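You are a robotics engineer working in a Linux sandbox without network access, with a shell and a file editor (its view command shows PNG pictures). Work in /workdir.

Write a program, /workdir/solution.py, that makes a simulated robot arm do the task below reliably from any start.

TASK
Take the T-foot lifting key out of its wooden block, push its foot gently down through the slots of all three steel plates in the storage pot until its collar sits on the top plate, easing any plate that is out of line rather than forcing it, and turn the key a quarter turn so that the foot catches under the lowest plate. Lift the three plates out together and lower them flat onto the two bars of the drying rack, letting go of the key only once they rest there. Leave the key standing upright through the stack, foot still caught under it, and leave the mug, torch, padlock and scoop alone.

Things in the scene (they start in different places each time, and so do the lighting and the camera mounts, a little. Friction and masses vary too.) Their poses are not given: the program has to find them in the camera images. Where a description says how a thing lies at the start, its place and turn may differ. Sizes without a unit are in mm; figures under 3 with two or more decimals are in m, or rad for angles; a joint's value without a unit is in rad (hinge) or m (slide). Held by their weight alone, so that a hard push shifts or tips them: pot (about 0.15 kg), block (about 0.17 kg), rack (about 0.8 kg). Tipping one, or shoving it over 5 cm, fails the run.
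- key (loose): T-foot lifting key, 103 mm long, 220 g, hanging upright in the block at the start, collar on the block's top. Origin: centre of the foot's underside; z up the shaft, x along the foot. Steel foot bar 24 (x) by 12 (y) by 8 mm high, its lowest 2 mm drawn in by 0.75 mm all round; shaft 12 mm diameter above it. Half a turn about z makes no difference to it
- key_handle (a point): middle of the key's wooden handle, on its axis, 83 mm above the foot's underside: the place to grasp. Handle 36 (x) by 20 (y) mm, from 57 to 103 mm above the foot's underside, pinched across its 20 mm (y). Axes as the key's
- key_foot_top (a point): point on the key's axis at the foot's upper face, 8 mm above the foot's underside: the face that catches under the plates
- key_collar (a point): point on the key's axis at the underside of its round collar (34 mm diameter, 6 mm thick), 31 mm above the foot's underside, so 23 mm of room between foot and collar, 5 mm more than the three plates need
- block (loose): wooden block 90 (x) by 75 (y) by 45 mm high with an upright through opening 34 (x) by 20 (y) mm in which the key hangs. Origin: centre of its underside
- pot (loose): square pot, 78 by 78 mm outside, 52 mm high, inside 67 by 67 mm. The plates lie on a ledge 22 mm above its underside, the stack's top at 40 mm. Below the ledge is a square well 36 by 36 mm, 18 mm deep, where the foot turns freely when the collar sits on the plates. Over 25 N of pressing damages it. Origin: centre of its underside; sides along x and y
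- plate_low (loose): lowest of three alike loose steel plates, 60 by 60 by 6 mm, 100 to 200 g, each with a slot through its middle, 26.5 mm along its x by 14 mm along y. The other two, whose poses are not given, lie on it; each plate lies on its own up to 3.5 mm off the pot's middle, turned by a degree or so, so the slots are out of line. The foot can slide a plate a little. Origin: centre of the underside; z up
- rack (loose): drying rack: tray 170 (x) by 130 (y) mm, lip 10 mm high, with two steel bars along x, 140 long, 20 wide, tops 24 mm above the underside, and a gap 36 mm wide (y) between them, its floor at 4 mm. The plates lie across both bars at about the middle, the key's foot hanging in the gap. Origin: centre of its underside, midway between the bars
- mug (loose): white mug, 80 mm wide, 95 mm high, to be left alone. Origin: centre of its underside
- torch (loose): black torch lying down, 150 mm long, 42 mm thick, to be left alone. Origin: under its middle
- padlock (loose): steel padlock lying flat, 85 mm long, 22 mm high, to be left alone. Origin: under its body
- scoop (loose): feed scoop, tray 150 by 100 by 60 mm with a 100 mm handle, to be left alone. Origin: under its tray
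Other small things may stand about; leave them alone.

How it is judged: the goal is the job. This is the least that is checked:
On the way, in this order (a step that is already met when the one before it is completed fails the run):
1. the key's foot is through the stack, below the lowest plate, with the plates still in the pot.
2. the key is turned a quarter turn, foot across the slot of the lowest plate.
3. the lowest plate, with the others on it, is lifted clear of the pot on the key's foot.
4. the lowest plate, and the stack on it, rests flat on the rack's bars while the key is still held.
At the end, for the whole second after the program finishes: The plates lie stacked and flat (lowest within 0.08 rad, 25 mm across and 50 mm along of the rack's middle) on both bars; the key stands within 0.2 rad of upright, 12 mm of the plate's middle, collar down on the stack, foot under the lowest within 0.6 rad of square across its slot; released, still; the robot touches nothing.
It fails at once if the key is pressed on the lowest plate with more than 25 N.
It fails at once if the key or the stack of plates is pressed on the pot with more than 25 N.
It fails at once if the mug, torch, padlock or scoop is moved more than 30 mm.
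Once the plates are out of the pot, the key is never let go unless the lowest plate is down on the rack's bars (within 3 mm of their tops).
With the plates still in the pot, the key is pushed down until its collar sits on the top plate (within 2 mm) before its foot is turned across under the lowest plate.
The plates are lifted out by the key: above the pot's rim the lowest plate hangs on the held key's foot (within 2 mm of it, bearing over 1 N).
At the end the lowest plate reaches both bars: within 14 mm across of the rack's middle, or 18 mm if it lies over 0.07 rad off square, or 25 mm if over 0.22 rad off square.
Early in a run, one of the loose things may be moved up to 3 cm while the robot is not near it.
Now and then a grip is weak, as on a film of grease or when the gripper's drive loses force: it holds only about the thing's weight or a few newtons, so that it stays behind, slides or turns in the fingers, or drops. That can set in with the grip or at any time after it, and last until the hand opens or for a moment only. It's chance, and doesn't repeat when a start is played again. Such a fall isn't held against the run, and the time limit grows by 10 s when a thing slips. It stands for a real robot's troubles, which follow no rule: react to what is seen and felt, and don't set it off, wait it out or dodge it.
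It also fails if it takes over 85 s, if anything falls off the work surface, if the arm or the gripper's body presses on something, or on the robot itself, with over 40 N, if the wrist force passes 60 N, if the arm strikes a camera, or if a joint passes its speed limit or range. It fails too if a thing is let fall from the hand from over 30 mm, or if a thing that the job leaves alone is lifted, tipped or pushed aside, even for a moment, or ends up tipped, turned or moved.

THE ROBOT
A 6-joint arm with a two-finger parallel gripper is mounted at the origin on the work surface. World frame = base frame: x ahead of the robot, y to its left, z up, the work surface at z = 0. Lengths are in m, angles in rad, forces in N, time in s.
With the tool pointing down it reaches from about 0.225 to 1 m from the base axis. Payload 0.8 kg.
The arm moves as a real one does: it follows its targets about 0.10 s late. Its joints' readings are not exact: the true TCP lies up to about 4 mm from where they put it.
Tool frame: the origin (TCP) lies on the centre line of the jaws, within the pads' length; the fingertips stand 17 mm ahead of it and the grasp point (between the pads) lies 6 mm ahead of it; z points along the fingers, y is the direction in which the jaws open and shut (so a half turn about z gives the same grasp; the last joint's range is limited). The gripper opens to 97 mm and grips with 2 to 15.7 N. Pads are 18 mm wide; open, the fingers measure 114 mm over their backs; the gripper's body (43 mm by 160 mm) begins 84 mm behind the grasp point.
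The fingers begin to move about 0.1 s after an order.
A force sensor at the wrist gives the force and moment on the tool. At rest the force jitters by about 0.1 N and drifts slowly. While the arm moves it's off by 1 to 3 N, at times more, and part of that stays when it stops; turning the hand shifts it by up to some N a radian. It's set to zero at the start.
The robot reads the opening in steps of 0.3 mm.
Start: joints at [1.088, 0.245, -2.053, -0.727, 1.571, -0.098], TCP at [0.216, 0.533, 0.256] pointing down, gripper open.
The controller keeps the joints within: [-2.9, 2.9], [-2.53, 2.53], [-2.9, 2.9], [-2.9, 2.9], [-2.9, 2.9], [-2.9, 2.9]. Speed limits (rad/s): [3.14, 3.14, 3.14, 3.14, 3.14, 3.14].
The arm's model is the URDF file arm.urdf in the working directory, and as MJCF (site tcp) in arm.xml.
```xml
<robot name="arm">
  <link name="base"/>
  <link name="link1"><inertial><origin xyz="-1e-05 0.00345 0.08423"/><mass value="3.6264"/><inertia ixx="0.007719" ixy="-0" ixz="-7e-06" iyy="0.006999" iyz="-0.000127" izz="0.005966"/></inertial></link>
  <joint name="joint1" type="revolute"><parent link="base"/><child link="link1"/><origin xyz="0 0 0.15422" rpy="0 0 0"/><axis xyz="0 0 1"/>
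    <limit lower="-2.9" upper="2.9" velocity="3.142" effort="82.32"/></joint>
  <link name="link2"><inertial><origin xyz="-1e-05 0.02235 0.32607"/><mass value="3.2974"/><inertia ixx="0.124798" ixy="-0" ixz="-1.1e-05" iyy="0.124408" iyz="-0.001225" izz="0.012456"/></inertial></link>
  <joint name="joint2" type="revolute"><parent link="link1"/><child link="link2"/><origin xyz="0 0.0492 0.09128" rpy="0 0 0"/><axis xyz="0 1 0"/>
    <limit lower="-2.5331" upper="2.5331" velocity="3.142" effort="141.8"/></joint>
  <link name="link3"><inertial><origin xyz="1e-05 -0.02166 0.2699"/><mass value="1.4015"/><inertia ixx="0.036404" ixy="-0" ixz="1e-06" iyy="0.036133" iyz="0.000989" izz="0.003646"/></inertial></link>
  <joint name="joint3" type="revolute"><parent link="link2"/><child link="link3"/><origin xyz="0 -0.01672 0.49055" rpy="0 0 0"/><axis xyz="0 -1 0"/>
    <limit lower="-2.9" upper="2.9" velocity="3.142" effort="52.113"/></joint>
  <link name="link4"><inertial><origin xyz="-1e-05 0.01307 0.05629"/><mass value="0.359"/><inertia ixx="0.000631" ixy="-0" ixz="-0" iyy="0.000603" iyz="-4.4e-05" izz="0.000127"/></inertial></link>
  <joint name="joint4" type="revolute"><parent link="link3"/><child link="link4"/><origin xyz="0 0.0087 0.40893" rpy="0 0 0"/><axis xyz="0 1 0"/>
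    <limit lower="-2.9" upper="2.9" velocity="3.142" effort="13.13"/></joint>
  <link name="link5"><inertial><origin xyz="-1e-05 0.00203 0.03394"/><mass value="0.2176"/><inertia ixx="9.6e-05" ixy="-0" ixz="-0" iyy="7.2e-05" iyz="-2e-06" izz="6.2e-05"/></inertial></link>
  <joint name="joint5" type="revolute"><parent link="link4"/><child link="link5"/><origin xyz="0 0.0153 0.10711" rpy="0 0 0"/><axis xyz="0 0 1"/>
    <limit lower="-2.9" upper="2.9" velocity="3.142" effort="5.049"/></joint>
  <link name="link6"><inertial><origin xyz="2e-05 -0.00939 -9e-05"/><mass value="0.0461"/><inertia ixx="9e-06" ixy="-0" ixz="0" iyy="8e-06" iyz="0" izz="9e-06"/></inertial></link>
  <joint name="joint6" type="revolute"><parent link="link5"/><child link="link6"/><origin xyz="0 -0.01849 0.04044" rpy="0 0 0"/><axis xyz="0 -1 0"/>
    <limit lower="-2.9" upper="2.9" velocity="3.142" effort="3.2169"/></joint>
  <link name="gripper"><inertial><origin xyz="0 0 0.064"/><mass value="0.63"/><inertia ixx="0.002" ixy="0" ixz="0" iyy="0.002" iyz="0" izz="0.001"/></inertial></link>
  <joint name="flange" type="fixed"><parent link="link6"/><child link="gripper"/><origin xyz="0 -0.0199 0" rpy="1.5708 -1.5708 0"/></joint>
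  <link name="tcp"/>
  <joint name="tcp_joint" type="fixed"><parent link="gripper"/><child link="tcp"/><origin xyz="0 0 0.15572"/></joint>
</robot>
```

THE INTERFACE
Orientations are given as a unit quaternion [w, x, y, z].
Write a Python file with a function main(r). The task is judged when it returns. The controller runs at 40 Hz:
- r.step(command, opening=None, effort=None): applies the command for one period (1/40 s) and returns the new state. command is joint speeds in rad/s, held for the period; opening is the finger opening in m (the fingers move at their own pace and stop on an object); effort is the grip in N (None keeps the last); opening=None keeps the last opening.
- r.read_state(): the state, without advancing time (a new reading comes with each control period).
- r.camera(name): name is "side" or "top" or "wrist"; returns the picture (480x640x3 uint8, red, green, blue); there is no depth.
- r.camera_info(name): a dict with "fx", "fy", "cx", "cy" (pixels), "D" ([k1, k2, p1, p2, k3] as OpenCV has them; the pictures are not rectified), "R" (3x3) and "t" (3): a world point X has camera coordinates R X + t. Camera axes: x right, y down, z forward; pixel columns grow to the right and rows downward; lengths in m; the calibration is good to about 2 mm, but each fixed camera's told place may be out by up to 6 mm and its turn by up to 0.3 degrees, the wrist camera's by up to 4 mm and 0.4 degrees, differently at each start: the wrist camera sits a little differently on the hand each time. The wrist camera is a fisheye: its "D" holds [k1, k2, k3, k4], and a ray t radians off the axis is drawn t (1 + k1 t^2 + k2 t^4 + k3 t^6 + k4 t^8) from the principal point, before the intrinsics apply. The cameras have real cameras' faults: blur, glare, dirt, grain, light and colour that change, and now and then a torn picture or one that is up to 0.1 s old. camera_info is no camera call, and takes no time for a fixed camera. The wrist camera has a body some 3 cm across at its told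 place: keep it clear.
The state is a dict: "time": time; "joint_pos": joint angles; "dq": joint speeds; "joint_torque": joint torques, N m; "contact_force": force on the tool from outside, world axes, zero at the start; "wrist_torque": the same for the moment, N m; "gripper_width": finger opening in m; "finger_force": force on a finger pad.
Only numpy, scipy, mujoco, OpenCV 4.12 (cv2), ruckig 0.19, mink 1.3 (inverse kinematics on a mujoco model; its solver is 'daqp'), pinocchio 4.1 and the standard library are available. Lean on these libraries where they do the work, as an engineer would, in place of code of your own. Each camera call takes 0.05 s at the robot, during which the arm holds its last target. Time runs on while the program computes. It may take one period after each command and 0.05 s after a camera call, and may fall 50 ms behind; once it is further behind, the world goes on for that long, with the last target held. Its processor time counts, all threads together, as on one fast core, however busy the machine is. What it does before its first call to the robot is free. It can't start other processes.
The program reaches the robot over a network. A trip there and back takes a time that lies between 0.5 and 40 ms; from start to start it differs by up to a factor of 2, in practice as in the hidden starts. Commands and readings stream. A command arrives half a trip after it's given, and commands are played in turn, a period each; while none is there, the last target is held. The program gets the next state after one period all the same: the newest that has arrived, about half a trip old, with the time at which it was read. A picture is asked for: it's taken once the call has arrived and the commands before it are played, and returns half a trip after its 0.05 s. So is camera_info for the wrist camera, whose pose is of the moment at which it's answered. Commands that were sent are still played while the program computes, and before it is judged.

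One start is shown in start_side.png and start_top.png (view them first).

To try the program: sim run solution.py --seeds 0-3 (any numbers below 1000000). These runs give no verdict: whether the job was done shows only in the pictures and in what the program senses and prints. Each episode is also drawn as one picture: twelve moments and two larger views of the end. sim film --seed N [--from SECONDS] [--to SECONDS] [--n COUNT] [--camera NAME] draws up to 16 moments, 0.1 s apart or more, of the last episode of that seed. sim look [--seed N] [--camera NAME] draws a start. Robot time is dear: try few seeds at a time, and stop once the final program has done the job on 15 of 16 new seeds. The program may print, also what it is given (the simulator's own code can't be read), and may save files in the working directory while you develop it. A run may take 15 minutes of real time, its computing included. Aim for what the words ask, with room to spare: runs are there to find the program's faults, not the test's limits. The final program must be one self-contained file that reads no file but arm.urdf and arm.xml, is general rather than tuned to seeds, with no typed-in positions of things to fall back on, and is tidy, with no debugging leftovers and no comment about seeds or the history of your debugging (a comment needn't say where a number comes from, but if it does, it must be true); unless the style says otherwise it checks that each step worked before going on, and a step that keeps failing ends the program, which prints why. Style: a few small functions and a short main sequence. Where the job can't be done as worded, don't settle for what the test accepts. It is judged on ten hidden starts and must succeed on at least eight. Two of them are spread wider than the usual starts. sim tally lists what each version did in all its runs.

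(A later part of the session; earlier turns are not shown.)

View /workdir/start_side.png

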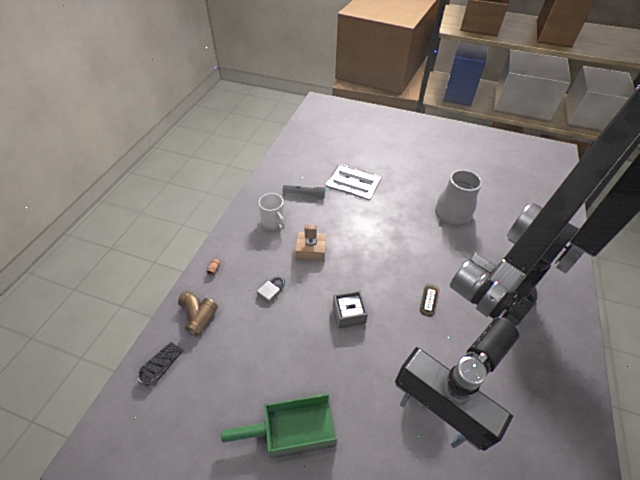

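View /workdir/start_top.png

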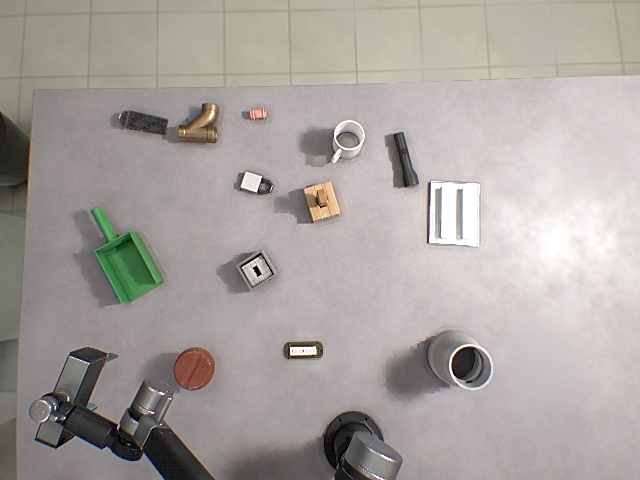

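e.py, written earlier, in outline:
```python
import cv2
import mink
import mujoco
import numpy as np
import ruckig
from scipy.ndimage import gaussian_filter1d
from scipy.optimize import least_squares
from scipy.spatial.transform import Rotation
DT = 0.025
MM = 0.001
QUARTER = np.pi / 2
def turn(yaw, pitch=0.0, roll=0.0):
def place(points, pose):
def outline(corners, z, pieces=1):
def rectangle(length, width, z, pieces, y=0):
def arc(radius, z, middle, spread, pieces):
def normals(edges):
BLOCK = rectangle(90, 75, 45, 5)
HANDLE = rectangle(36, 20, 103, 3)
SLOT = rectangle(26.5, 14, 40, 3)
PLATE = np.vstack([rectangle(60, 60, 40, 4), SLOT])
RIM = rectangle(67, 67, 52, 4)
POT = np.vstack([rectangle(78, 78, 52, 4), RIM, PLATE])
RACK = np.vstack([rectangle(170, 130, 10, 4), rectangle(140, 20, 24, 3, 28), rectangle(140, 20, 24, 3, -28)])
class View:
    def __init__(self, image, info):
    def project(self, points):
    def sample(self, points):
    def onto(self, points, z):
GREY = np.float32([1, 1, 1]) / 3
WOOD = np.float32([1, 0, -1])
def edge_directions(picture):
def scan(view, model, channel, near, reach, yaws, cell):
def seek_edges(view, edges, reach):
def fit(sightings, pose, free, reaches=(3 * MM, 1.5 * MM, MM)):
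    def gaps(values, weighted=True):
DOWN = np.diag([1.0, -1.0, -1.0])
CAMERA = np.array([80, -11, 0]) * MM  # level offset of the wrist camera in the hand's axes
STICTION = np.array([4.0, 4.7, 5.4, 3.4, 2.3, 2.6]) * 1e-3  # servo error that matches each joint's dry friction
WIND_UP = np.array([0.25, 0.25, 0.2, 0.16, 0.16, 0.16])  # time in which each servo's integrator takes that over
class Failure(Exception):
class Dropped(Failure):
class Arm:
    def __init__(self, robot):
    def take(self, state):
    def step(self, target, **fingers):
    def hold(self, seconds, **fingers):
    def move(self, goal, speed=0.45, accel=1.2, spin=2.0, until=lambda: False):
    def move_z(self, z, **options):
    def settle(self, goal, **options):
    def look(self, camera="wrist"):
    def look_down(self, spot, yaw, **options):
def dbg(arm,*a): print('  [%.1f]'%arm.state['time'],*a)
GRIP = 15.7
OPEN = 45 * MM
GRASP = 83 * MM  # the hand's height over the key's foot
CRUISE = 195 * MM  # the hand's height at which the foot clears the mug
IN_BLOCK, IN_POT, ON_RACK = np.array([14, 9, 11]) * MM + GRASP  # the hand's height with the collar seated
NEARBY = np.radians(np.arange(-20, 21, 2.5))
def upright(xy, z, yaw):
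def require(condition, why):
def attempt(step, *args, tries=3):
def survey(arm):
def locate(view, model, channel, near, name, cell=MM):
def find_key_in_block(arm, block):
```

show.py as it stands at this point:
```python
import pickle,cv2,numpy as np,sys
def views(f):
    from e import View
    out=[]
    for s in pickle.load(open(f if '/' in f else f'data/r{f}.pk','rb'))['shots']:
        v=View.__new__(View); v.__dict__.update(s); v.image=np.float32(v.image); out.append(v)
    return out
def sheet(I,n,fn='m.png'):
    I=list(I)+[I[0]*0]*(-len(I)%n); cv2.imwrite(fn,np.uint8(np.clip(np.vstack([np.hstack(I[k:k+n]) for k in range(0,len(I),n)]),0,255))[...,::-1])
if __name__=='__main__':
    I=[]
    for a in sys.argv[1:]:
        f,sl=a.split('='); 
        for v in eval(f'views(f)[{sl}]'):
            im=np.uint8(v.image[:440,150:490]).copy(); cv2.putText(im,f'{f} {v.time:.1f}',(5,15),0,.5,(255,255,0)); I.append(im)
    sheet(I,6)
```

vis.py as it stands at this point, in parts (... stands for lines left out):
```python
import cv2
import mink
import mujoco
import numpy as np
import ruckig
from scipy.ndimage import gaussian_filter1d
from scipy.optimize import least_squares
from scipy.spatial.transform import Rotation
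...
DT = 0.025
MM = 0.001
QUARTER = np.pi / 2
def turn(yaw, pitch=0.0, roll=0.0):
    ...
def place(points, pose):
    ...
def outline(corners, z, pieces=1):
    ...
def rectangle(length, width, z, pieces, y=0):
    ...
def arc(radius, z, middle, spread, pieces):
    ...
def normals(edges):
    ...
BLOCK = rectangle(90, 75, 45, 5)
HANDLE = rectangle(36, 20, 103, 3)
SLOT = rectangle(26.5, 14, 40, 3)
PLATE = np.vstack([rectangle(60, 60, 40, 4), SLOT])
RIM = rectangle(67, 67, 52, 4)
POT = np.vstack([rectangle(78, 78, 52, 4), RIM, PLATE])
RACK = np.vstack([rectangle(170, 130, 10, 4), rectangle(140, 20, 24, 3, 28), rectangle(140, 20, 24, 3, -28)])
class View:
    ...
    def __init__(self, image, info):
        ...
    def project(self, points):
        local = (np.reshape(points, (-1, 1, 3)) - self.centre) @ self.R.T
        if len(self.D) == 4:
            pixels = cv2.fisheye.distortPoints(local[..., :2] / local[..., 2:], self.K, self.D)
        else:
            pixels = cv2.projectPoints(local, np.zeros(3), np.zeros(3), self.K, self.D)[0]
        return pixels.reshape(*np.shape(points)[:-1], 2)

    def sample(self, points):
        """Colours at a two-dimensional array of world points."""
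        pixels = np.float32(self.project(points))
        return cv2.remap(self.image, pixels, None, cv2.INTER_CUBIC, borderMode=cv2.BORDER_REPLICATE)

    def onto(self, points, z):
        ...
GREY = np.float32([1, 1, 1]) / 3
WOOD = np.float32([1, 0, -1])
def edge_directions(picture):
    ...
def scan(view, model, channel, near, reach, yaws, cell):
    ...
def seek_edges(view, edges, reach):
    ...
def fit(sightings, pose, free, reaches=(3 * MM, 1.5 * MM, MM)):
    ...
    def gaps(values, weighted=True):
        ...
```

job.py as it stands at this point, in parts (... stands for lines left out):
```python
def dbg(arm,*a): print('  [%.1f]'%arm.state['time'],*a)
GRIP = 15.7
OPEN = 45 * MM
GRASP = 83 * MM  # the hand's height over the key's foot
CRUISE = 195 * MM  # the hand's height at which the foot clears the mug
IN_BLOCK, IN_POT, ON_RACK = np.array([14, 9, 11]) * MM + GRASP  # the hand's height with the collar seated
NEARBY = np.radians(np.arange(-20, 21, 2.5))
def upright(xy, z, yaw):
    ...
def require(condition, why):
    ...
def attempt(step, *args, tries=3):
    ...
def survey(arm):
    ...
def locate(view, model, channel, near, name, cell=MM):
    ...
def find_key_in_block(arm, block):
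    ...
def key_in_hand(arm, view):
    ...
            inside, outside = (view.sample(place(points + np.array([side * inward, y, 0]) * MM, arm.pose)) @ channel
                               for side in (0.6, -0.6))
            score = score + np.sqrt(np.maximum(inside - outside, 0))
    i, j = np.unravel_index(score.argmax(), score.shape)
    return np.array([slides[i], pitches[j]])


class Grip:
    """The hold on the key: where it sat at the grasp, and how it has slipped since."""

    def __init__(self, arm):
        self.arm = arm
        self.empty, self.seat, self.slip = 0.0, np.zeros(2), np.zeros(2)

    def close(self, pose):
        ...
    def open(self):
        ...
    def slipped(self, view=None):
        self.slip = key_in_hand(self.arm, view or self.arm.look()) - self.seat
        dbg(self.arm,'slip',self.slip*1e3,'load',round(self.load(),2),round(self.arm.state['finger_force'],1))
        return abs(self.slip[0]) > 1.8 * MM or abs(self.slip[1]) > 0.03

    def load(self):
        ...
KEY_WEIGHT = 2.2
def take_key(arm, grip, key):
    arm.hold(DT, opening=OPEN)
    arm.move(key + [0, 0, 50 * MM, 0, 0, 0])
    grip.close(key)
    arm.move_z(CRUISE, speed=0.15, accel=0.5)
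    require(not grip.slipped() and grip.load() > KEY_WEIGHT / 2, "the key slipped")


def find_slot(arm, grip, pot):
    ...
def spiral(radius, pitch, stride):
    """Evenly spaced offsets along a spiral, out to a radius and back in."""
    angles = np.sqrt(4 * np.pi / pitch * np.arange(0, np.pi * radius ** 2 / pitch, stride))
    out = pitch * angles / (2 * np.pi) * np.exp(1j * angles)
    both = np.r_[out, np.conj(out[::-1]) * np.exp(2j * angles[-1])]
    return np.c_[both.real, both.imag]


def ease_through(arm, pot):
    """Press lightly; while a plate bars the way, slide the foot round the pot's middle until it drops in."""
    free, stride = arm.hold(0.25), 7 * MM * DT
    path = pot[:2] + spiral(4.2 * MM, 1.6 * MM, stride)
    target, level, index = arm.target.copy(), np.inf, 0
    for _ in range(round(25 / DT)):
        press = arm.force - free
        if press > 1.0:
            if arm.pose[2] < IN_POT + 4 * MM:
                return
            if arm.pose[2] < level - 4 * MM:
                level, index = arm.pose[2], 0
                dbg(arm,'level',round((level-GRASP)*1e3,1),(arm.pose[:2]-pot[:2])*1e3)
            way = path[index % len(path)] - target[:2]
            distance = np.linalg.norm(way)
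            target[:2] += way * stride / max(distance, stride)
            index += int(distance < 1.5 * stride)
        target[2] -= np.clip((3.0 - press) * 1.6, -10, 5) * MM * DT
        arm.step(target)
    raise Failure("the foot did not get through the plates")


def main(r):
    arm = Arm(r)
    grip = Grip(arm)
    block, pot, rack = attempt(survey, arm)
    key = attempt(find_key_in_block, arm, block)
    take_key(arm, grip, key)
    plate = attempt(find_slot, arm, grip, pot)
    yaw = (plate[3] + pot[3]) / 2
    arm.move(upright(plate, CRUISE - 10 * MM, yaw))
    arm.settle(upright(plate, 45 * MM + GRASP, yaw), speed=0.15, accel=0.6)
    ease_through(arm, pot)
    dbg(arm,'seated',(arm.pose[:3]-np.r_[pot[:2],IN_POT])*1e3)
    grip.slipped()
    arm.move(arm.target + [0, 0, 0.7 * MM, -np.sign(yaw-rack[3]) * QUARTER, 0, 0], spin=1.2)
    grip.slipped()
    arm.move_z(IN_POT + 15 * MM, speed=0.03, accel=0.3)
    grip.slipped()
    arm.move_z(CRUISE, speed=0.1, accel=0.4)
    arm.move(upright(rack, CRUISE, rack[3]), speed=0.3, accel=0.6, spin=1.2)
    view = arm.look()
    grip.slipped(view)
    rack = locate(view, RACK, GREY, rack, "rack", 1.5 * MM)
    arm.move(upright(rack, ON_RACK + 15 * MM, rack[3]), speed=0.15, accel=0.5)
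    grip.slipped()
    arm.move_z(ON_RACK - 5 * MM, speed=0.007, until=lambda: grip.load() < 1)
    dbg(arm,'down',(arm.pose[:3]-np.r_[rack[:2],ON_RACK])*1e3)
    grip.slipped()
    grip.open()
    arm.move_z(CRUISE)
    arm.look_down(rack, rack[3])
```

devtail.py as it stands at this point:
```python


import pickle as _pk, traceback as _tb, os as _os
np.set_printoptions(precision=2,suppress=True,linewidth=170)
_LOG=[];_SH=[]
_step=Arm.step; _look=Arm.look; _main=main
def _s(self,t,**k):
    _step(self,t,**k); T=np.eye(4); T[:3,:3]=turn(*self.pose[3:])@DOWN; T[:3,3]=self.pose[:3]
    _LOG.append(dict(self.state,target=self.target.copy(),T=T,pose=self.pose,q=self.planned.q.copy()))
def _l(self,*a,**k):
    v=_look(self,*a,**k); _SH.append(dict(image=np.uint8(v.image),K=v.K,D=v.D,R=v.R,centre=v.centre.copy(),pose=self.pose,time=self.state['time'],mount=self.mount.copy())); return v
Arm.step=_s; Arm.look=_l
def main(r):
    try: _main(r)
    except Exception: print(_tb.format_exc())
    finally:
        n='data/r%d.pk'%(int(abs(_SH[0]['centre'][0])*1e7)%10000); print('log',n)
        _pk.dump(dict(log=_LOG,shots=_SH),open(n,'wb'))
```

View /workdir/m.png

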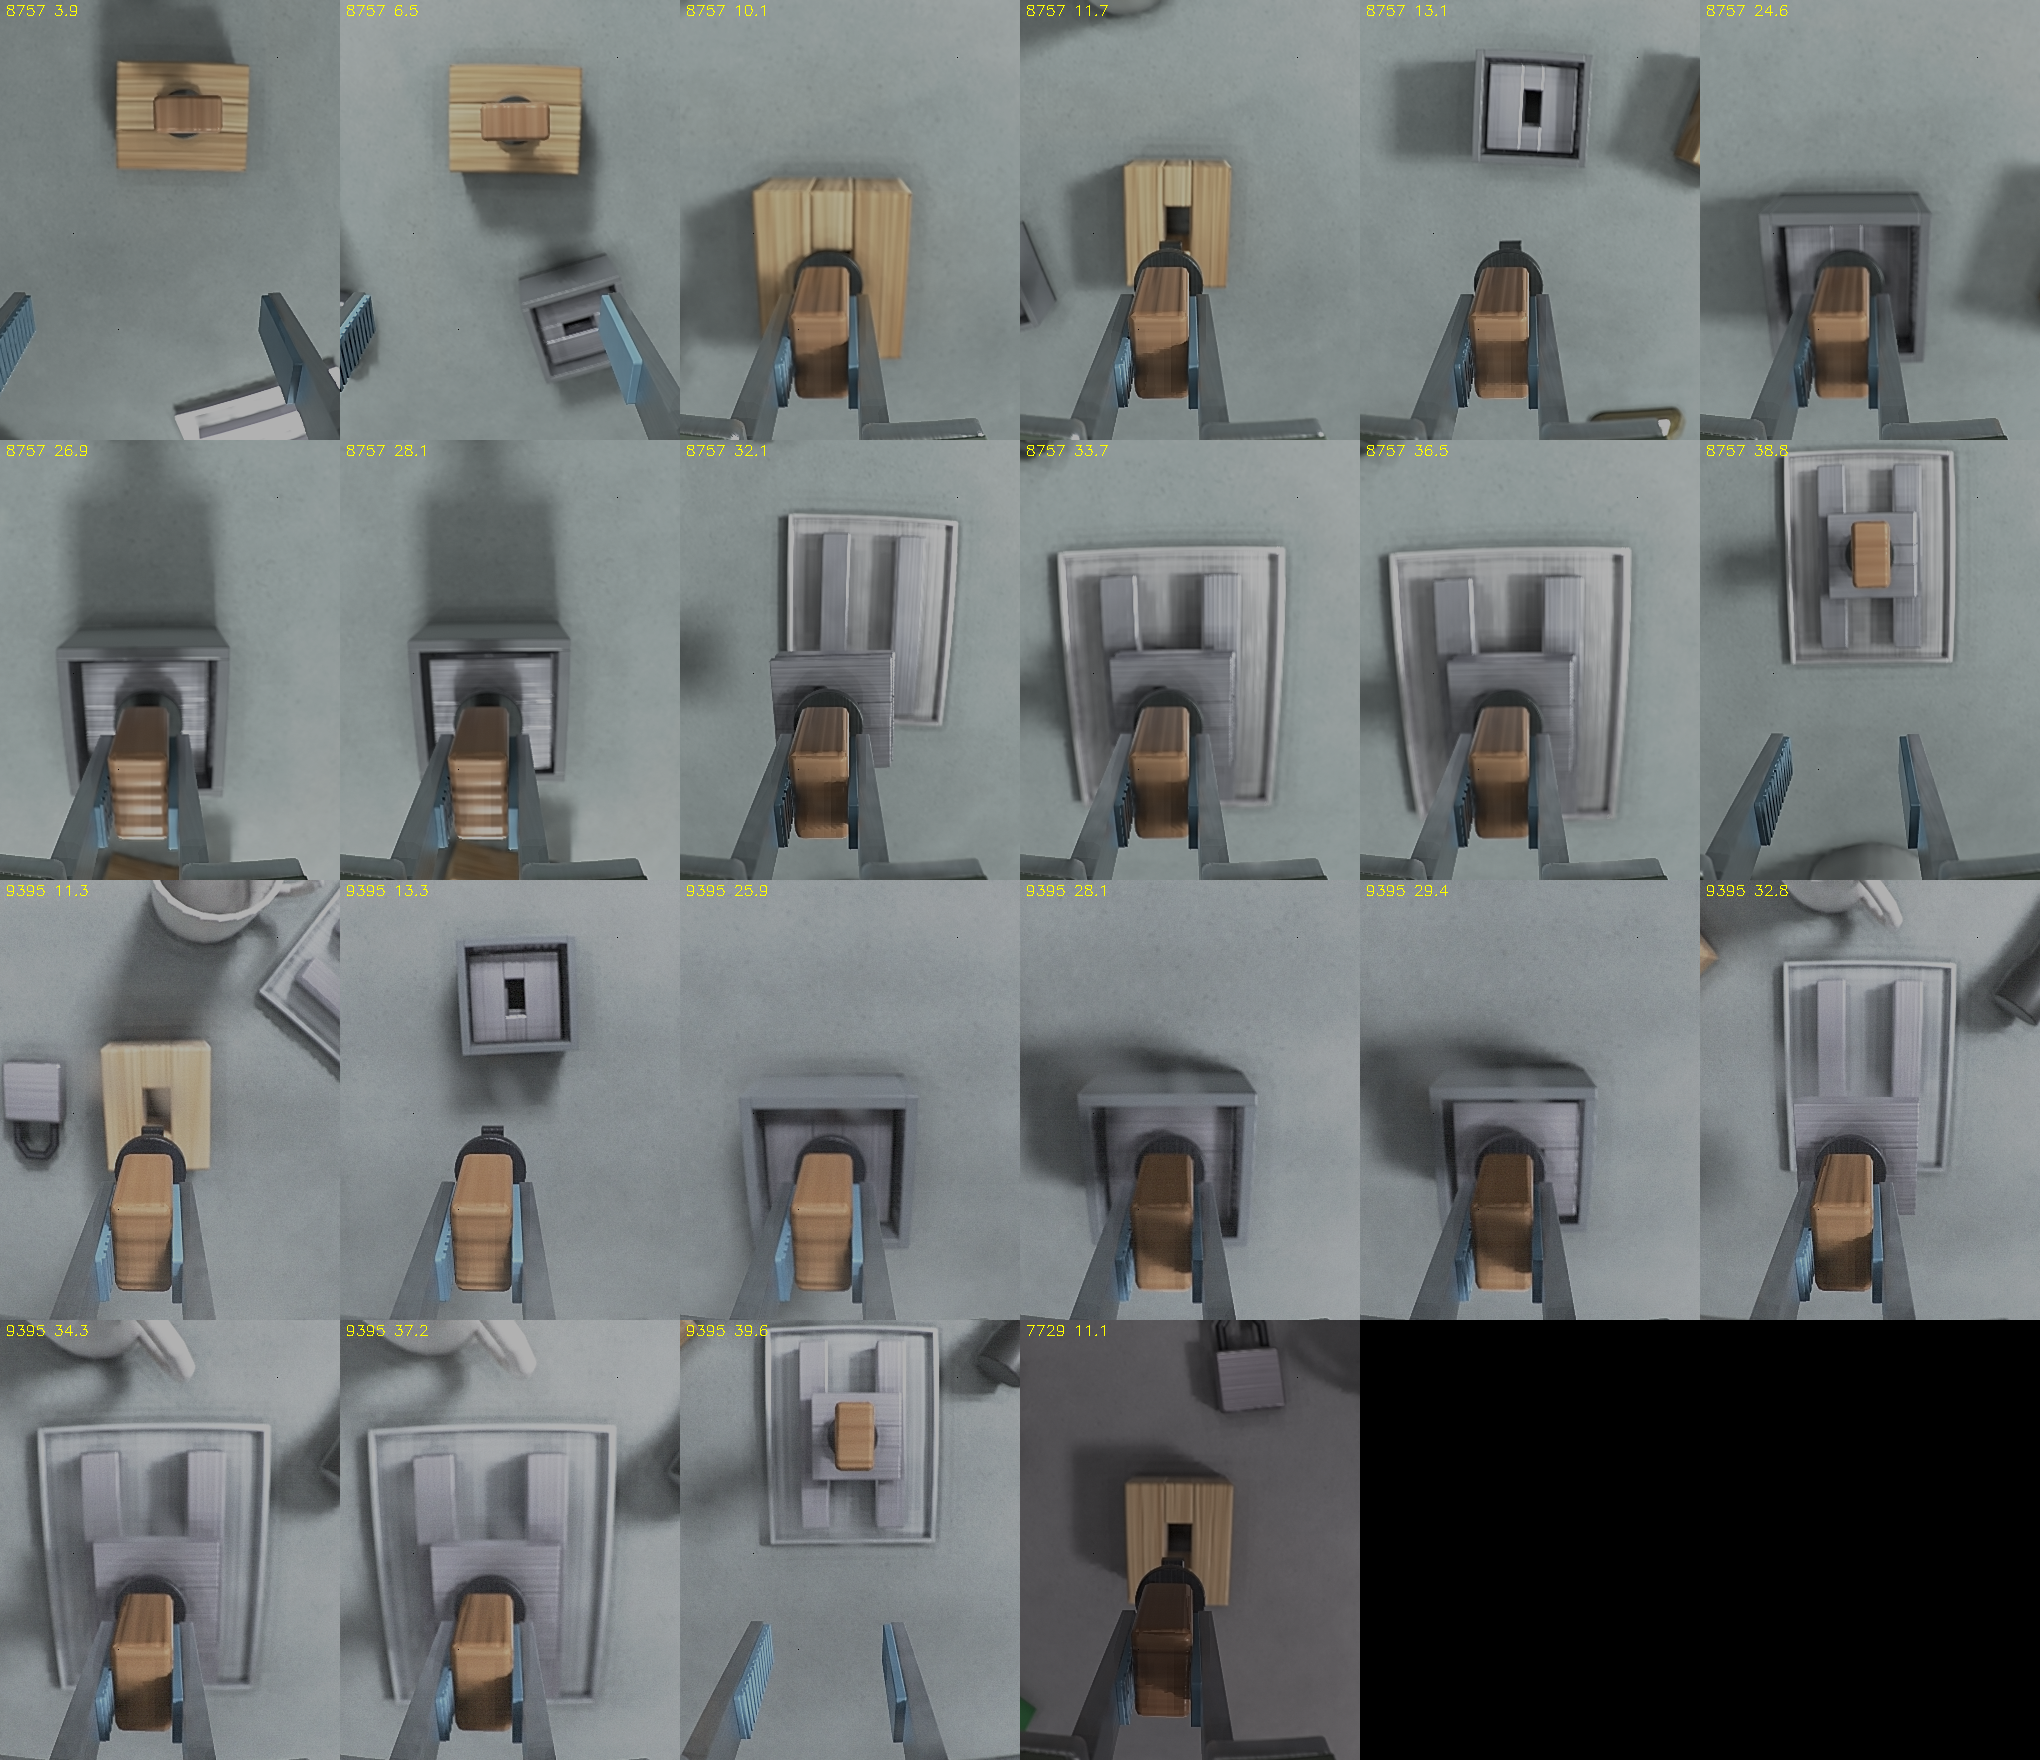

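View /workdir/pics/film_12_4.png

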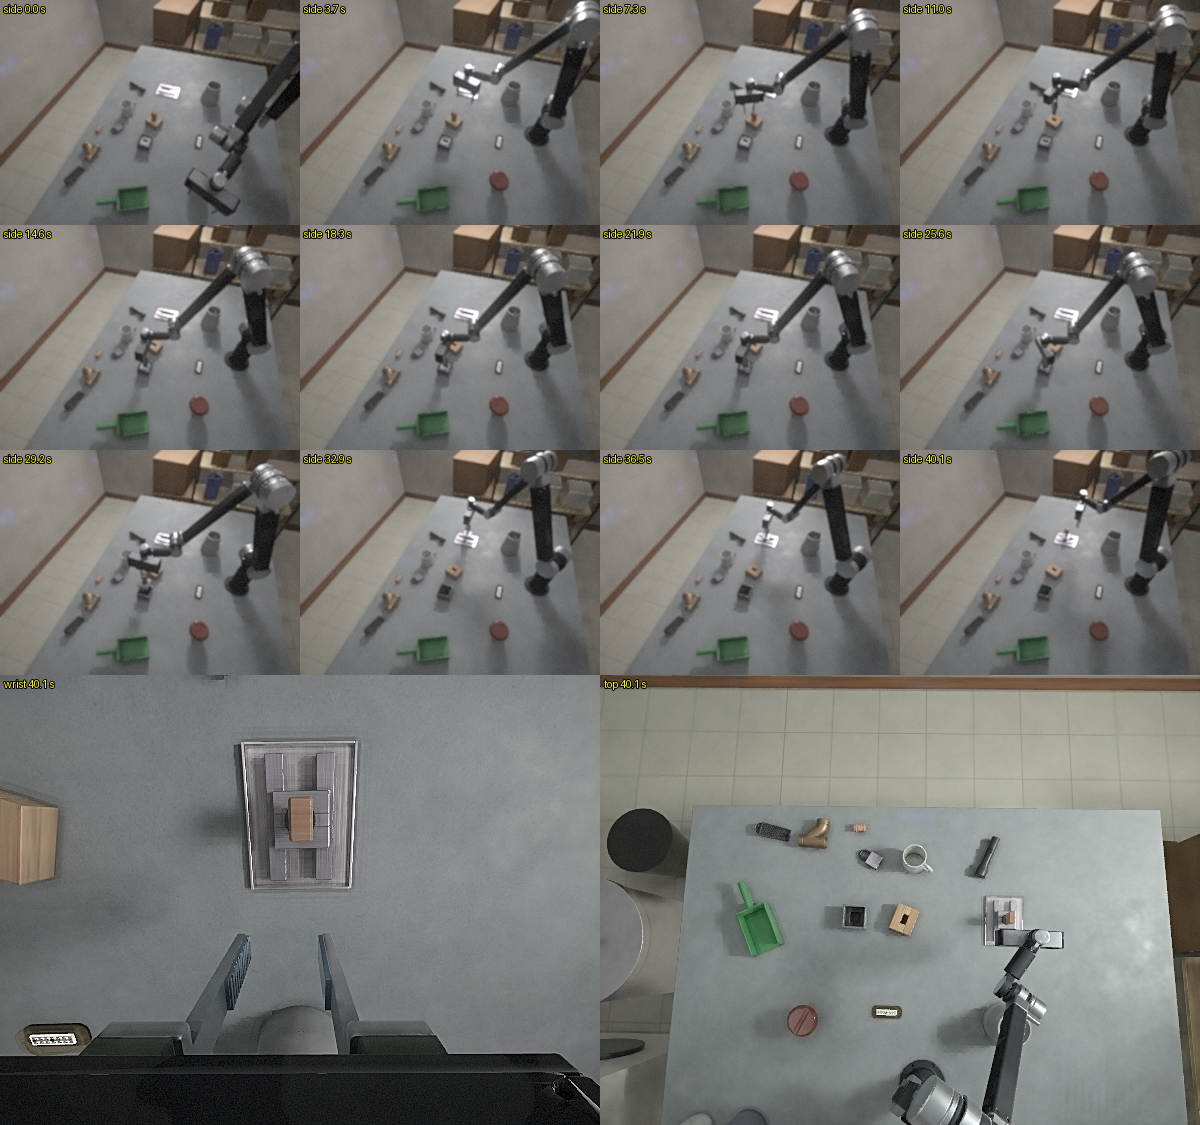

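```bash
cd /workdir; cat > keyv.py <<'E'


def box_frame(size, z, grow):
    """Points along the twelve edges of a box, in mm, with its faces moved out by `grow`."""
    lattice = np.stack(np.meshgrid(*[[-1, -0.6, 0, 0.6, 1]] * 3), -1).reshape(-1, 3)
    lattice = lattice[(np.abs(lattice) == 1).sum(1) == 2]
    return lattice * size / 2 + np.trunc(lattice) * grow + [0, 0, z]


def key_frame(grow):
    """Points along the edges of the key's wooden part and of its steel parts."""
    ring = [arc(17 + grow, 34 + side * (3 + grow), 0, np.pi, 16)[:, 0] for side in (-1, 1)]
    return box_frame([35.4, 19.4, 45.4], 80, grow) * MM, np.vstack([*ring, box_frame([24, 12, 8], 4, grow)[::2] * MM])


def materials(view):
    """How much each pixel looks like wood, and like the key's dark steel."""
    colour = cv2.GaussianBlur(view.image / np.median(view.image[::4, ::4], (0, 1)), (0, 0), 0.7)
    grey = colour @ GREY
    wood = np.clip((colour @ WOOD / (grey + 0.2) - 0.06) / 0.3, 0, 1)
    return wood, np.clip((1 - grey) / 0.7, 0, 1) * (1 - wood)


def key_score(view, origins, rotations, margin):
    """How well each of many key poses has wood and steel just inside its outline and not just outside."""
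    score = 0
    for image, inner, outer in zip(view.materials, key_frame(-margin), key_frame(margin)):
        inside, outside = (view.sample(points @ rotations.transpose(0, 2, 1) + origins[:, None], image).mean(1)
                           for points in (inner, outer))
        score = score + 1.15 * inside - outside
    return score


def key_in_hand(view, hand):
    """How far the key sits up the fingers, and how it is pitched between them."""
    best = np.array([-12 * MM, 0])
    for reach, margin in ([28 * MM, 0.6], 1.5), ([3 * MM, 0.08], 0.6):
        tries = best + np.stack(np.meshgrid(*[np.linspace(-1, 1, 29)] * 2), -1).reshape(-1, 2) * reach
        rotations = turn(*hand[3:]) @ Rotation.from_euler("y", tries[:, 1:]).as_matrix()
        origins = hand[:3] + rotations[:, :, 2] * (tries[:, :1] - 83 * MM)
        best = tries[key_score(view, origins, rotations, margin).argmax()]
    return best
E
python3 - <<'E'
s=open('vis.py').read()
s=s.replace('def sample(self, points):','def sample(self, points, image=None):').replace('cv2.remap(self.image, pixels','cv2.remap(self.image if image is None else image, pixels')
open('vis.py','w').write(s)
E
cat vis.py keyv.py > e.py; cat > t6.py <<'E'
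from e import *
from show import *
import time
I=[]
for f in(2490,2788,8757,7729,9395):
    V=views(str(f))[3:]; o=[]
    for v in V:
        t=time.time(); v.materials=materials(v); o.append(key_in_hand(v,v.pose)*1e3); t=time.time()-t
    I+=[np.dstack([*v.materials,0*v.materials[0]])[160:440,200:400]*255 for v in V[:6]]
    print(f,t,np.round(o,1).T.tolist())
sheet(I,9)
E
python3 t6.py
```

View /workdir/m.png

```text
2490 0.03824615478515625 [[-3.6, -4.1, -3.9, -4.9, -4.6, 0.2, 1.7], [17.1, 37.1, 22.9, 17.1, 17.1, -62.9, -102.9]]
2788 0.039202213287353516 [[-4.1, -3.5], [22.9, 28.6]]
8757 0.034703969955444336 [[-7.8, -7.1, -6.6, -6.9, -5.1, -7.3, -6.9, -7.1, -7.1, -16.2], [17.1, 22.9, 5.7, 14.3, -5.7, -80.0, -85.7, -85.7, -85.7, -342.9]]
7729 0.03766131401062012 [[-5.1, -4.9], [22.9, 17.1]]
9395 0.03368711471557617 [[-0.7, -0.0, -0.0, -0.4, -0.4, -0.6, -0.8, -0.9, -0.9, -23.5], [22.9, 22.9, 17.1, -5.7, -5.7, -5.7, -5.7, -5.7, -5.7, -448.6]]
```

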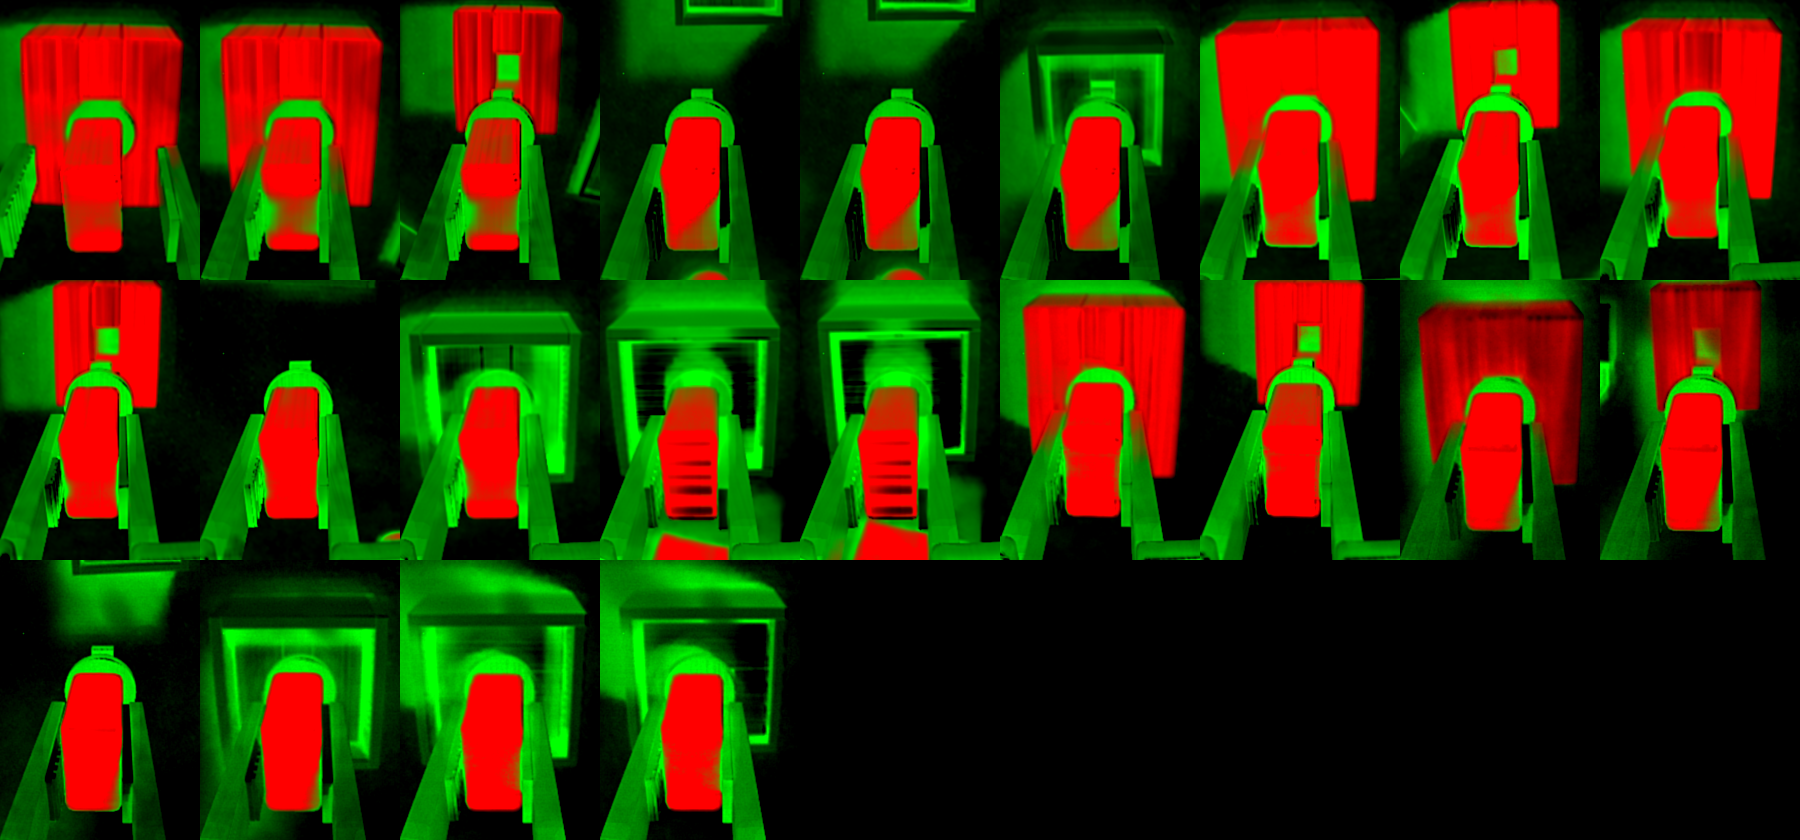

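```bash
cd /workdir; cat > t6.py <<'E'
from e import *
import e
from show import *
import time
def kih(view,hand,prior=None):
    wood=view.materials[0]
    slides,pitches=np.arange(-40,16,.4)*MM,np.arange(-.6,.6,.008)
    def at(x,z):
        p=Rotation.from_euler('y',pitches[:,None]).apply([x*MM,0,(z-83)*MM])+slides[:,None,None]*[0,0,1]
        return np.mean([view.sample(place(p+[0,y*MM,0],hand),wood) for y in(-4,0,4)],0)
    s=at(17,57.4)-at(18.4,57.4)+at(14,57)-at(21,57)+at(-16.8,102.5)-at(-18.2,102.5)+.5*(at(-14,103)-at(-21,103))+at(18,80)+at(18,100)
    i,j=np.unravel_index(s.argmax(),s.shape); return np.r_[slides[i],pitches[j]]
for f in(2490,2788,8757,7729,9395):
    V=views(str(f))[3:]; o=[];o2=[]
    for v in V:
        v.materials=materials(v)[:1]; o.append(key_in_hand(v,v.pose)*1e3); t=time.time(); o2.append(kih(v,v.pose)*1e3); t=time.time()-t
    print(f,np.round(o,1).T.tolist());print('   ',round(t,2),np.round(o2,1).T.tolist())
E
python3 t6.py
```

```text
2490 [[-3.6, -4.2, -4.1, -4.6, -4.4, -4.6, -4.6], [45.7, 48.6, 68.6, 40.0, 42.9, 40.0, 40.0]]
    0.05 [[-2.8, -3.6, -3.6, -4.0, -4.0, -4.0, -4.4], [32.0, 32.0, 48.0, 24.0, 24.0, 32.0, 32.0]]
2788 [[-4.1, -3.7], [14.3, 28.6]]
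    0.05 [[-3.2, -3.2], [8.0, 16.0]]
8757 [[-7.9, -7.5, -7.1, -7.1, -7.7, -1.0, -6.9, -7.3, -7.3, -43.0], [20.0, 31.4, 22.9, 25.7, 48.6, 645.7, 40.0, 28.6, 28.6, -680.0]]
    0.06 [[-7.2, -6.8, -6.8, -6.8, -7.6, -7.6, -6.4, -6.8, -7.2, -40.0], [16.0, 24.0, 16.0, 24.0, 16.0, 16.0, 16.0, 8.0, -8.0, -600.0]]
7729 [[-5.1, -4.9], [22.9, 37.1]]
    0.06 [[-4.8, -4.4], [16.0, 16.0]]
9395 [[-0.9, -0.9, -0.4, -0.7, -0.4, -0.4, -0.4, -1.1, -1.1, -43.0], [25.7, 28.6, 20.0, 17.1, 37.1, 40.0, 37.1, 28.6, 28.6, -680.0]]
    0.05 [[-0.4, -0.4, -0.4, -0.4, -0.4, -0.4, -0.4, -0.8, -0.8, -40.0], [8.0, 16.0, 8.0, 8.0, 40.0, 40.0, 32.0, 24.0, 24.0, -600.0]]
```

```bash
cd /workdir; python3 - <<'E'
s=open('job.py').read()
a=s.index('def key_in_hand'); b=s.index('class Grip')
s=s[:a]+'''def woodiness(view):
    """How much each pixel looks like wood, from 0 to 1, taking the table as grey."""
    colour = cv2.GaussianBlur(view.image / np.median(view.image[::4, ::4], (0, 1)), (0, 0), 0.7)
    return np.clip((colour @ WOOD / (colour @ GREY + 0.2) - 0.06) / 0.3, 0, 1)


def key_in_hand(arm, view):
    """How far up the fingers the key sits and how it is pitched, from the two ends of the handle's outline."""
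    wood, score = woodiness(view), 0
    slides, pitches = np.arange(-42, 16, 0.4) * MM, np.arange(-0.6, 0.6, 0.008)
    probes = ((17, 57.4, 1), (18.4, 57.4, -1), (14, 57, 1), (21, 57, -1), (18, 80, 1), (18, 100, 1),
              (-16.8, 102.5, 1), (-18.2, 102.5, -1), (-14, 103, 0.5), (-21, 103, -0.5))
    for x, z, weight in probes:
        points = Rotation.from_euler("y", pitches[:, None]).apply([x * MM, 0, z * MM - GRASP])
        points = points + slides[:, None, None] * [0, 0, 1]
        for y in (-4 * MM, 0, 4 * MM):
            score = score + weight * view.sample(place(points + [0, y, 0], arm.pose), wood)
    i, j = np.unravel_index(score.argmax(), score.shape)
    return np.array([slides[i], pitches[j]])


'''+s[b:]
s=s.replace('1.8 * MM or abs(self.slip[1]) > 0.03','2.2 * MM or abs(self.slip[1]) > 0.06')
s=s.replace("    arm.move(arm.target + [0, 0, 0.7 * MM, -np.sign(yaw-rack[3]) * QUARTER, 0, 0], spin=1.2)\n","""    way=-np.sign(yaw-rack[3])
    for t in np.linspace(0, 1, 70):
        arm.step(upright(arm.target, arm.target[2] + yield_z(KEY_WEIGHT - grip.load(), 1.5), yaw + way * QUARTER * t * t * (3 - 2 * t)))
""")
s=s.replace("    arm.move_z(ON_RACK - 5 * MM, speed=0.007, until=lambda: grip.load() < 1)\n","""    arm.move_z(ON_RACK - 5 * MM, speed=0.005, until=lambda: grip.load() < 1.2)
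""")
s=s.replace("def ease_through",'''def yield_z(press, wanted):
    return np.clip((press - wanted) * 1.6, -5, 10) * MM * DT


def ease_through''').replace('''require(not grip.slipped() and grip.load() > KEY_WEIGHT / 2, "the key slipped")''','grip.slipped()')
open('job.py','w').write(s)
s=open('devtail.py').read()
s=s.replace("except Exception: print(_tb.format_exc())","""except Exception:
        print(_LOG[-1]['time'],_tb.format_exc()[-700:])
        A=_A[0]; A.holding=False; A.hold(.5,opening=.06); p=A.pose.copy(); A.move_z(.22); A.look('top'); A.look('side')
        for y in(-1.5,0,1.5): A.look_down(p,y)""").replace("_step(self,t,**k);","_A[:]=[self]; _step(self,t,**k);").replace("_LOG=[];","_A=[];_LOG=[];")
open('devtail.py','w').write(s)
E
cat vis.py armc.py job.py devtail.py > e.py; sim run e.py --seeds 7-14 | grep -v drawn
```

```text
seed 7: ran (41.54 s, 1.33 s of it while the program computed)
  peaks (forces smoothed over 0.04 s; joint_speed as a share of its limit): {'wrist_N': 7.19, 'joint_speed': 0.71}
  printed:
      [0.5] [(array([470., -15.,   0.,   0.]), 0.87), (array([ 617.5, -267.5,    0. ,    5. ]), 0.74), (array([545., 285.,   0., -15.]), 0.67)]
          block [471.61 -16.56   0.    -2.78] 0.93 1.0
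          block [471.   -12.36   0.    -2.71] 0.93 1.0
      [6.4] key [-0.19  0.55 14.    1.22] 0.93 mount [2.1  0.31 0.  ]
      [10.1] closed [-3.2 16. ] [-0.14 -0.14  0.4  -0.06 -1.88 -0.36] 0.019904 15.690967440605164
      [11.7] slip [ 0. 16.] load 2.35 15.7
          top plate [ 618.09 -268.61    0.      6.31] 0.84 1.0
      [13.2] pot [-0.25  0.01  0.   -0.15] 1.0
      [13.2] slip [ 0. 24.] load 2.17 15.7
      [18.1] level 34.1 [0.37 0.03]
      [24.7] seated [-0.05  1.44  0.14]
      [25.2] slip [-0.4 32. ] load -1.95 15.7
      [27.4] slip [  0.4 -16. ] load 2.42 15.7
      [28.5] slip [  0.4 -16. ] load 6.45 15.7
      [32.7] slip [ 0. 16.] load 6.45 15.7
          rack [535.58 290.03   0.   -12.72] 0.4 0.62
      [34.3] slip [ 0. 16.] load 6.23 15.7
      [37.4] down [1.3  0.52 1.59]
      [37.9] slip [0. 8.] load -1.45 15.7
    log data/r6159.pk
seed 8: ran (39.83 s, 1.26 s of it while the program computed)
  peaks (forces smoothed over 0.04 s; joint_speed as a share of its limit): {'wrist_N': 7.8, 'joint_speed': 0.7}
  printed:
      [0.5] [(array([ 495., -190.,    0.,  -15.]), 0.86), (array([497.5, 162.5,   0. ,  15. ]), 0.65), (array([445. , -42.5,   0. , -15. ]), 0.77)]
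          block [ 496.07 -192.22    0.    -14.51] 0.93 0.95
          block [ 495.74 -187.11    0.    -14.35] 0.92 0.9
      [6.7] key [-0.45  1.11 14.   -1.13] 0.95 mount [2.43 0.82 0.  ]
      [10.4] closed [-3.6  8. ] [-0.63  0.12  0.15 -0.05 -1.5  -0.54] 0.019904 15.698609948158264
      [12.0] slip [0.4 0. ] load 2.31 15.7
          top plate [497.58 163.95   0.    16.37] 0.87 0.89
      [13.7] pot [ 1.16  0.79  0.   -0.67] 1.0
      [13.7] slip [1.2 8. ] load 2.21 15.7
      [23.9] seated [-1.18 -0.84  0.06]
      [24.4] slip [0.8 0. ] load -1.67 15.7
      [26.7] slip [  0.4 -24. ] load 2.28 15.7
      [27.8] slip [  0.8 -24. ] load 6.75 15.7
      [30.9] slip [0.4 0. ] load 6.78 15.7
          rack [459.82 -37.22   0.   -15.18] 0.51 0.82
      [32.4] slip [0. 0.] load 6.66 15.7
      [35.7] down [ 0.72 -0.11 -0.06]
      [36.2] slip [0. 0.] load -2.51 15.7
    log data/r7725.pk
seed 9: ran (43.16 s, 1.53 s of it while the program computed)
  peaks (forces smoothed over 0.04 s; joint_speed as a share of its limit): {'wrist_N': 6.93, 'joint_speed': 0.69}
  printed:
      [0.5] [(array([585. , 112.5,   0. ,  20. ]), 0.63), (array([ 505. , -212.5,    0. ,   25. ]), 0.66), (array([480., 290.,   0., -25.]), 0.7)]
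          block [580.35 104.11   0.    17.31] 0.93 1.0
          block [573.54 103.02   0.    17.36] 0.92 1.0
      [6.3] key [ 0.9   1.1  14.    0.78] 0.98 mount [0.65 3.39 0.  ]
      [10.0] closed [-1.2 64. ] [ 0.56 -0.06  0.63 -0.1  -3.19 -0.7 ] 0.019904 15.700501799583435
      [11.5] slip [ 0.4 16. ] load 2.12 15.7
          top plate [ 501.36 -218.2     0.     24.25] 0.87 1.0
      [13.3] pot [-0.63 -0.63  0.    0.71] 0.9375
      [13.3] slip [ 0.4 24. ] load 2.17 15.7
      [17.9] level 34.5 [0.22 0.42]
      [20.5] level 28.5 [2.12 0.95]
      [26.3] seated [-0.9   1.14  0.58]
      [26.8] slip [ 0.4 16. ] load -1.46 15.7
      [29.0] slip [-0.4 -8. ] load 2.52 15.7
      [30.1] slip [ 0. -8.] load 6.29 15.7
      [34.1] slip [0.4 0. ] load 6.25 15.7
          rack [492.41 294.94   0.   -25.7 ] 0.54 0.78
      [35.7] slip [0.4 0. ] load 6.18 15.7
      [39.0] down [2.03 0.75 0.61]
      [39.5] slip [ 0.4 -8. ] load -4.94 15.7
    log data/r1856.pk
seed 10: ran (42.51 s, 1.41 s of it while the program computed)
  peaks (forces smoothed over 0.04 s; joint_speed as a share of its limit): {'wrist_N': 7.21, 'joint_speed': 0.68}
  printed:
      [0.5] [(array([590. ,  52.5,   0. ,  40. ]), 0.86), (array([ 495. , -257.5,    0. ,  -10. ]), 0.71), (array([545., 270.,   0., -10.]), 0.67)]
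          block [592.25  47.15   0.    41.25] 0.92 0.9
          block [590.47  55.29   0.    41.21] 0.93 0.9
      [6.3] key [-0.4   0.82 14.   -3.41] 0.84 mount [ 3.69 -1.93  0.  ]
      [10.0] closed [-5.2  8. ] [-0.35 -0.09  0.13 -0.01 -1.98 -1.54] 0.019904 15.633834600448608
      [11.6] slip [0. 8.] load 2.39 15.6
          top plate [ 496.07 -261.1     0.    -10.13] 0.77 0.86
      [13.2] pot [0.4  1.14 0.   0.49] 0.875
      [13.2] slip [-0.4  8. ] load 2.05 15.6
      [18.3] level 32.0 [-0.34 -0.64]
      [19.7] level 26.1 [ 0.27 -0.5 ]
      [25.5] seated [-1.98 -0.66  0.08]
      [26.0] slip [-0.8  8. ] load -0.9 15.6
      [28.3] slip [-0.4 -8. ] load 2.21 15.6
      [29.3] slip [  0. -16.] load 6.64 15.6
      [33.5] slip [ 0. 16.] load 6.62 15.6
          rack [555.11 250.71   0.    -9.98] 0.44 0.78
      [35.1] slip [-0.4 16. ] load 6.49 15.6
      [38.4] down [0.83 0.24 0.12]
      [38.9] slip [-0.4 16. ] load -3.5 15.6
    log data/r6264.pk
seed 11: ran (19.9 s, 1.27 s of it while the program computed)
  peaks (forces smoothed over 0.04 s; joint_speed as a share of its limit): {'wrist_N': 3.94, 'joint_speed': 0.74}
  printed:
      [0.5] [(array([ 422.5 , -142.5 ,    0.  ,   75.01]), 0.38), (array([427.5, 190. ,   0. , -50. ]), 0.71), (array([437.5,  17.5,   0. ,   0. ]), 0.69)]
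          block [ 443.63 -130.37    0.     76.09] 0.47 0.65
          block [ 447.67 -141.49    0.     76.3 ] 0.36 0.55
      [6.8] key [-0.62  1.36 14.    0.75] 0.57 mount [-3.39  4.85  0.  ]
      [10.5] closed [  8. -56.] [-0.33 -0.09 -0.08 -0.09  0.35 -2.87] 0.035765000000000005 15.689254403114319
    10.4667 Traceback (most recent call last):
      File "/workdir/e.py", line 483, in main
        try: _main(r)
             ~~~~~^^^
      File "/workdir/e.py", line 443, in main
        take_key(arm, grip, key)
        ~~~~~~~~^^^^^^^^^^^^^^^^
      File "/workdir/e.py", line 387, in take_key
        grip.close(key)
        ~~~~~~~~~~^^^^^
      File "/workdir/e.py", line 365, in close
        require(self.arm.holding, "the fingers did not close on the handle")
        ~~~~~~~^^^^^^^^^^^^^^^^^^^^^^^^^^^^^^^^^^^^^^^^^^^^^^^^^^^^^^^^^^^^^
      File "/workdir/e.py", line 275, in require
        raise Failure(why)
    program.Failure: the fingers did not close on the handle
    
    log data/r7813.pk
seed 12: ran (40.91 s, 1.31 s of it while the program computed)
  peaks (forces smoothed over 0.04 s; joint_speed as a share of its limit): {'wrist_N': 7.79, 'joint_speed': 0.7}
  printed:
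      [0.5] [(array([497.5,  55. ,   0. ,   0. ]), 0.86), (array([ 577.5, -217.5,    0. ,  -30. ]), 0.64), (array([495., 260.,   0.,   0.]), 0.7)]
          block [497.9   49.03   0.    -3.46] 0.9 1.0
          block [495.75  49.19   0.    -3.35] 0.91 1.0
      [6.3] key [-0.01  0.11 14.    0.1 ] 0.95 mount [0.08 1.08 0.  ]
      [9.9] closed [-0.8 16. ] [-0.72 -0.13 -0.34 -0.03 -0.81  0.02] 0.019904 15.700344443321228
      [11.5] slip [0. 0.] load 2.26 15.7
          top plate [ 581.42 -227.6     0.    -29.11] 0.85 1.0
      [13.0] pot [-2.14 -0.04  0.   -0.01] 1.0
      [13.0] slip [0.4 8. ] load 2.18 15.7
      [19.3] level 27.8 [ 1.94 -0.08]
      [24.0] seated [-0.25 -0.86 -0.17]
      [24.5] slip [0. 0.] load -0.54 15.7
      [26.7] slip [-0.4 24. ] load 2.24 15.7
      [27.8] slip [ 0. 16.] load 7.14 15.7
      [31.8] slip [0. 0.] load 7.04 15.7
          rack [482.08 263.19   0.     1.97] 0.48 0.62
      [33.4] slip [0. 0.] load 6.88 15.7
      [36.7] down [ 0.73  0.3  -0.26]
      [37.2] slip [0. 0.] load -1.65 15.7
    log data/r4076.pk
seed 13: ran (48.64 s, 1.28 s of it while the program computed)
  peaks (forces smoothed over 0.04 s; joint_speed as a share of its limit): {'wrist_N': 4.01, 'joint_speed': 0.71}
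  printed:
      [0.5] [(array([487.5,  75. ,   0. , -40. ]), 0.86), (array([ 572.5, -215. ,    0. ,  -35. ]), 0.64), (array([445. , 367.5,   0. ,  20. ]), 0.57)]
          block [488.15  68.09   0.   -40.24] 0.93 1.0
          block [482.05  74.15   0.   -40.35] 0.94 1.0
      [6.3] key [ 0.76  0.98 14.   -0.19] 0.98 mount [0.36 4.28 0.  ]
      [9.9] closed [-1.2 40. ] [-0.68 -0.12 -0.29 -0.04 -0.66  0.7 ] 0.019904 15.699310004711151
      [11.5] slip [0.4 8. ] load 2.48 15.7
          top plate [ 567.31 -221.37    0.    -37.74] 0.8 0.96
      [13.0] pot [-0.68  3.65  0.   -0.15] 1.0
      [13.0] slip [ 0.4 24. ] load 1.96 15.7
      [17.7] level 33.9 [ 0.84 -3.28]
      [20.5] level 27.6 [2.22 0.7 ]
      [29.5] level 23.5 [-0.5   2.08]
      [40.2] level 19.5 [0.57 1.78]
    40.2417 Traceback (most recent call last):
      File "/workdir/e.py", line 483, in main
        try: _main(r)
             ~~~~~^^^
      File "/workdir/e.py", line 448, in main
        ease_through(arm, pot)
        ~~~~~~~~~~~~^^^^^^^^^^
      File "/workdir/e.py", line 435, in ease_through
        raise Failure("the foot did not get through the plates")
    program.Failure: the foot did not get through the plates
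    
    log data/r1070.pk
seed 14: ran (20.1 s, 1.14 s of it while the program computed)
  peaks (forces smoothed over 0.04 s; joint_speed as a share of its limit): {'wrist_N': 1.09, 'joint_speed': 0.73}
  printed:
      [0.5] [(array([ 445., -330.,    0.,   15.]), 0.81), (array([480.,   0.,   0.,  25.]), 0.66), (array([612.5, 162.5,   0. , -25. ]), 0.69)]
          block [ 449.1  -336.04    0.     12.4 ] 0.92 0.95
          block [ 444.46 -331.62    0.     12.46] 0.91 0.95
      [7.2] key [-0.21 -0.16 14.    0.77] 0.89 mount [2.74 1.67 0.  ]
      [10.8] closed [-1.6 48. ] [-0.19  0.02  0.3  -0.03 -1.6  -2.53] 0.019904 6.258561685681343
    11.3917 ^^^^^^^^^^^^^^^^^^^
      File "/workdir/e.py", line 233, in move_z
        return self.move(np.r_[self.target[:2], z, self.target[3:]], **options)
               ~~~~~~~~~^^^^^^^^^^^^^^^^^^^^^^^^^^^^^^^^^^^^^^^^^^^^^^^^^^^^^^^
      File "/workdir/e.py", line 227, in move
        self.step(path.at_time(min(t, path.duration))[0])
        ~~~~~~~~~^^^^^^^^^^^^^^^^^^^^^^^^^^^^^^^^^^^^^^^^
      File "/workdir/e.py", line 477, in _s
        _A[:]=[self]; _step(self,t,**k); T=np.eye(4); T[:3,:3]=turn(*self.pose[3:])@DOWN; T[:3,3]=self.pose[:3]
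                      ~~~~~^^^^^^^^^^^^
      File "/workdir/e.py", line 206, in step
        raise Dropped("the key slipped out of the fingers")
    program.Dropped: the key slipped out of the fingers
    
    log data/r9744.pk
8 run
```

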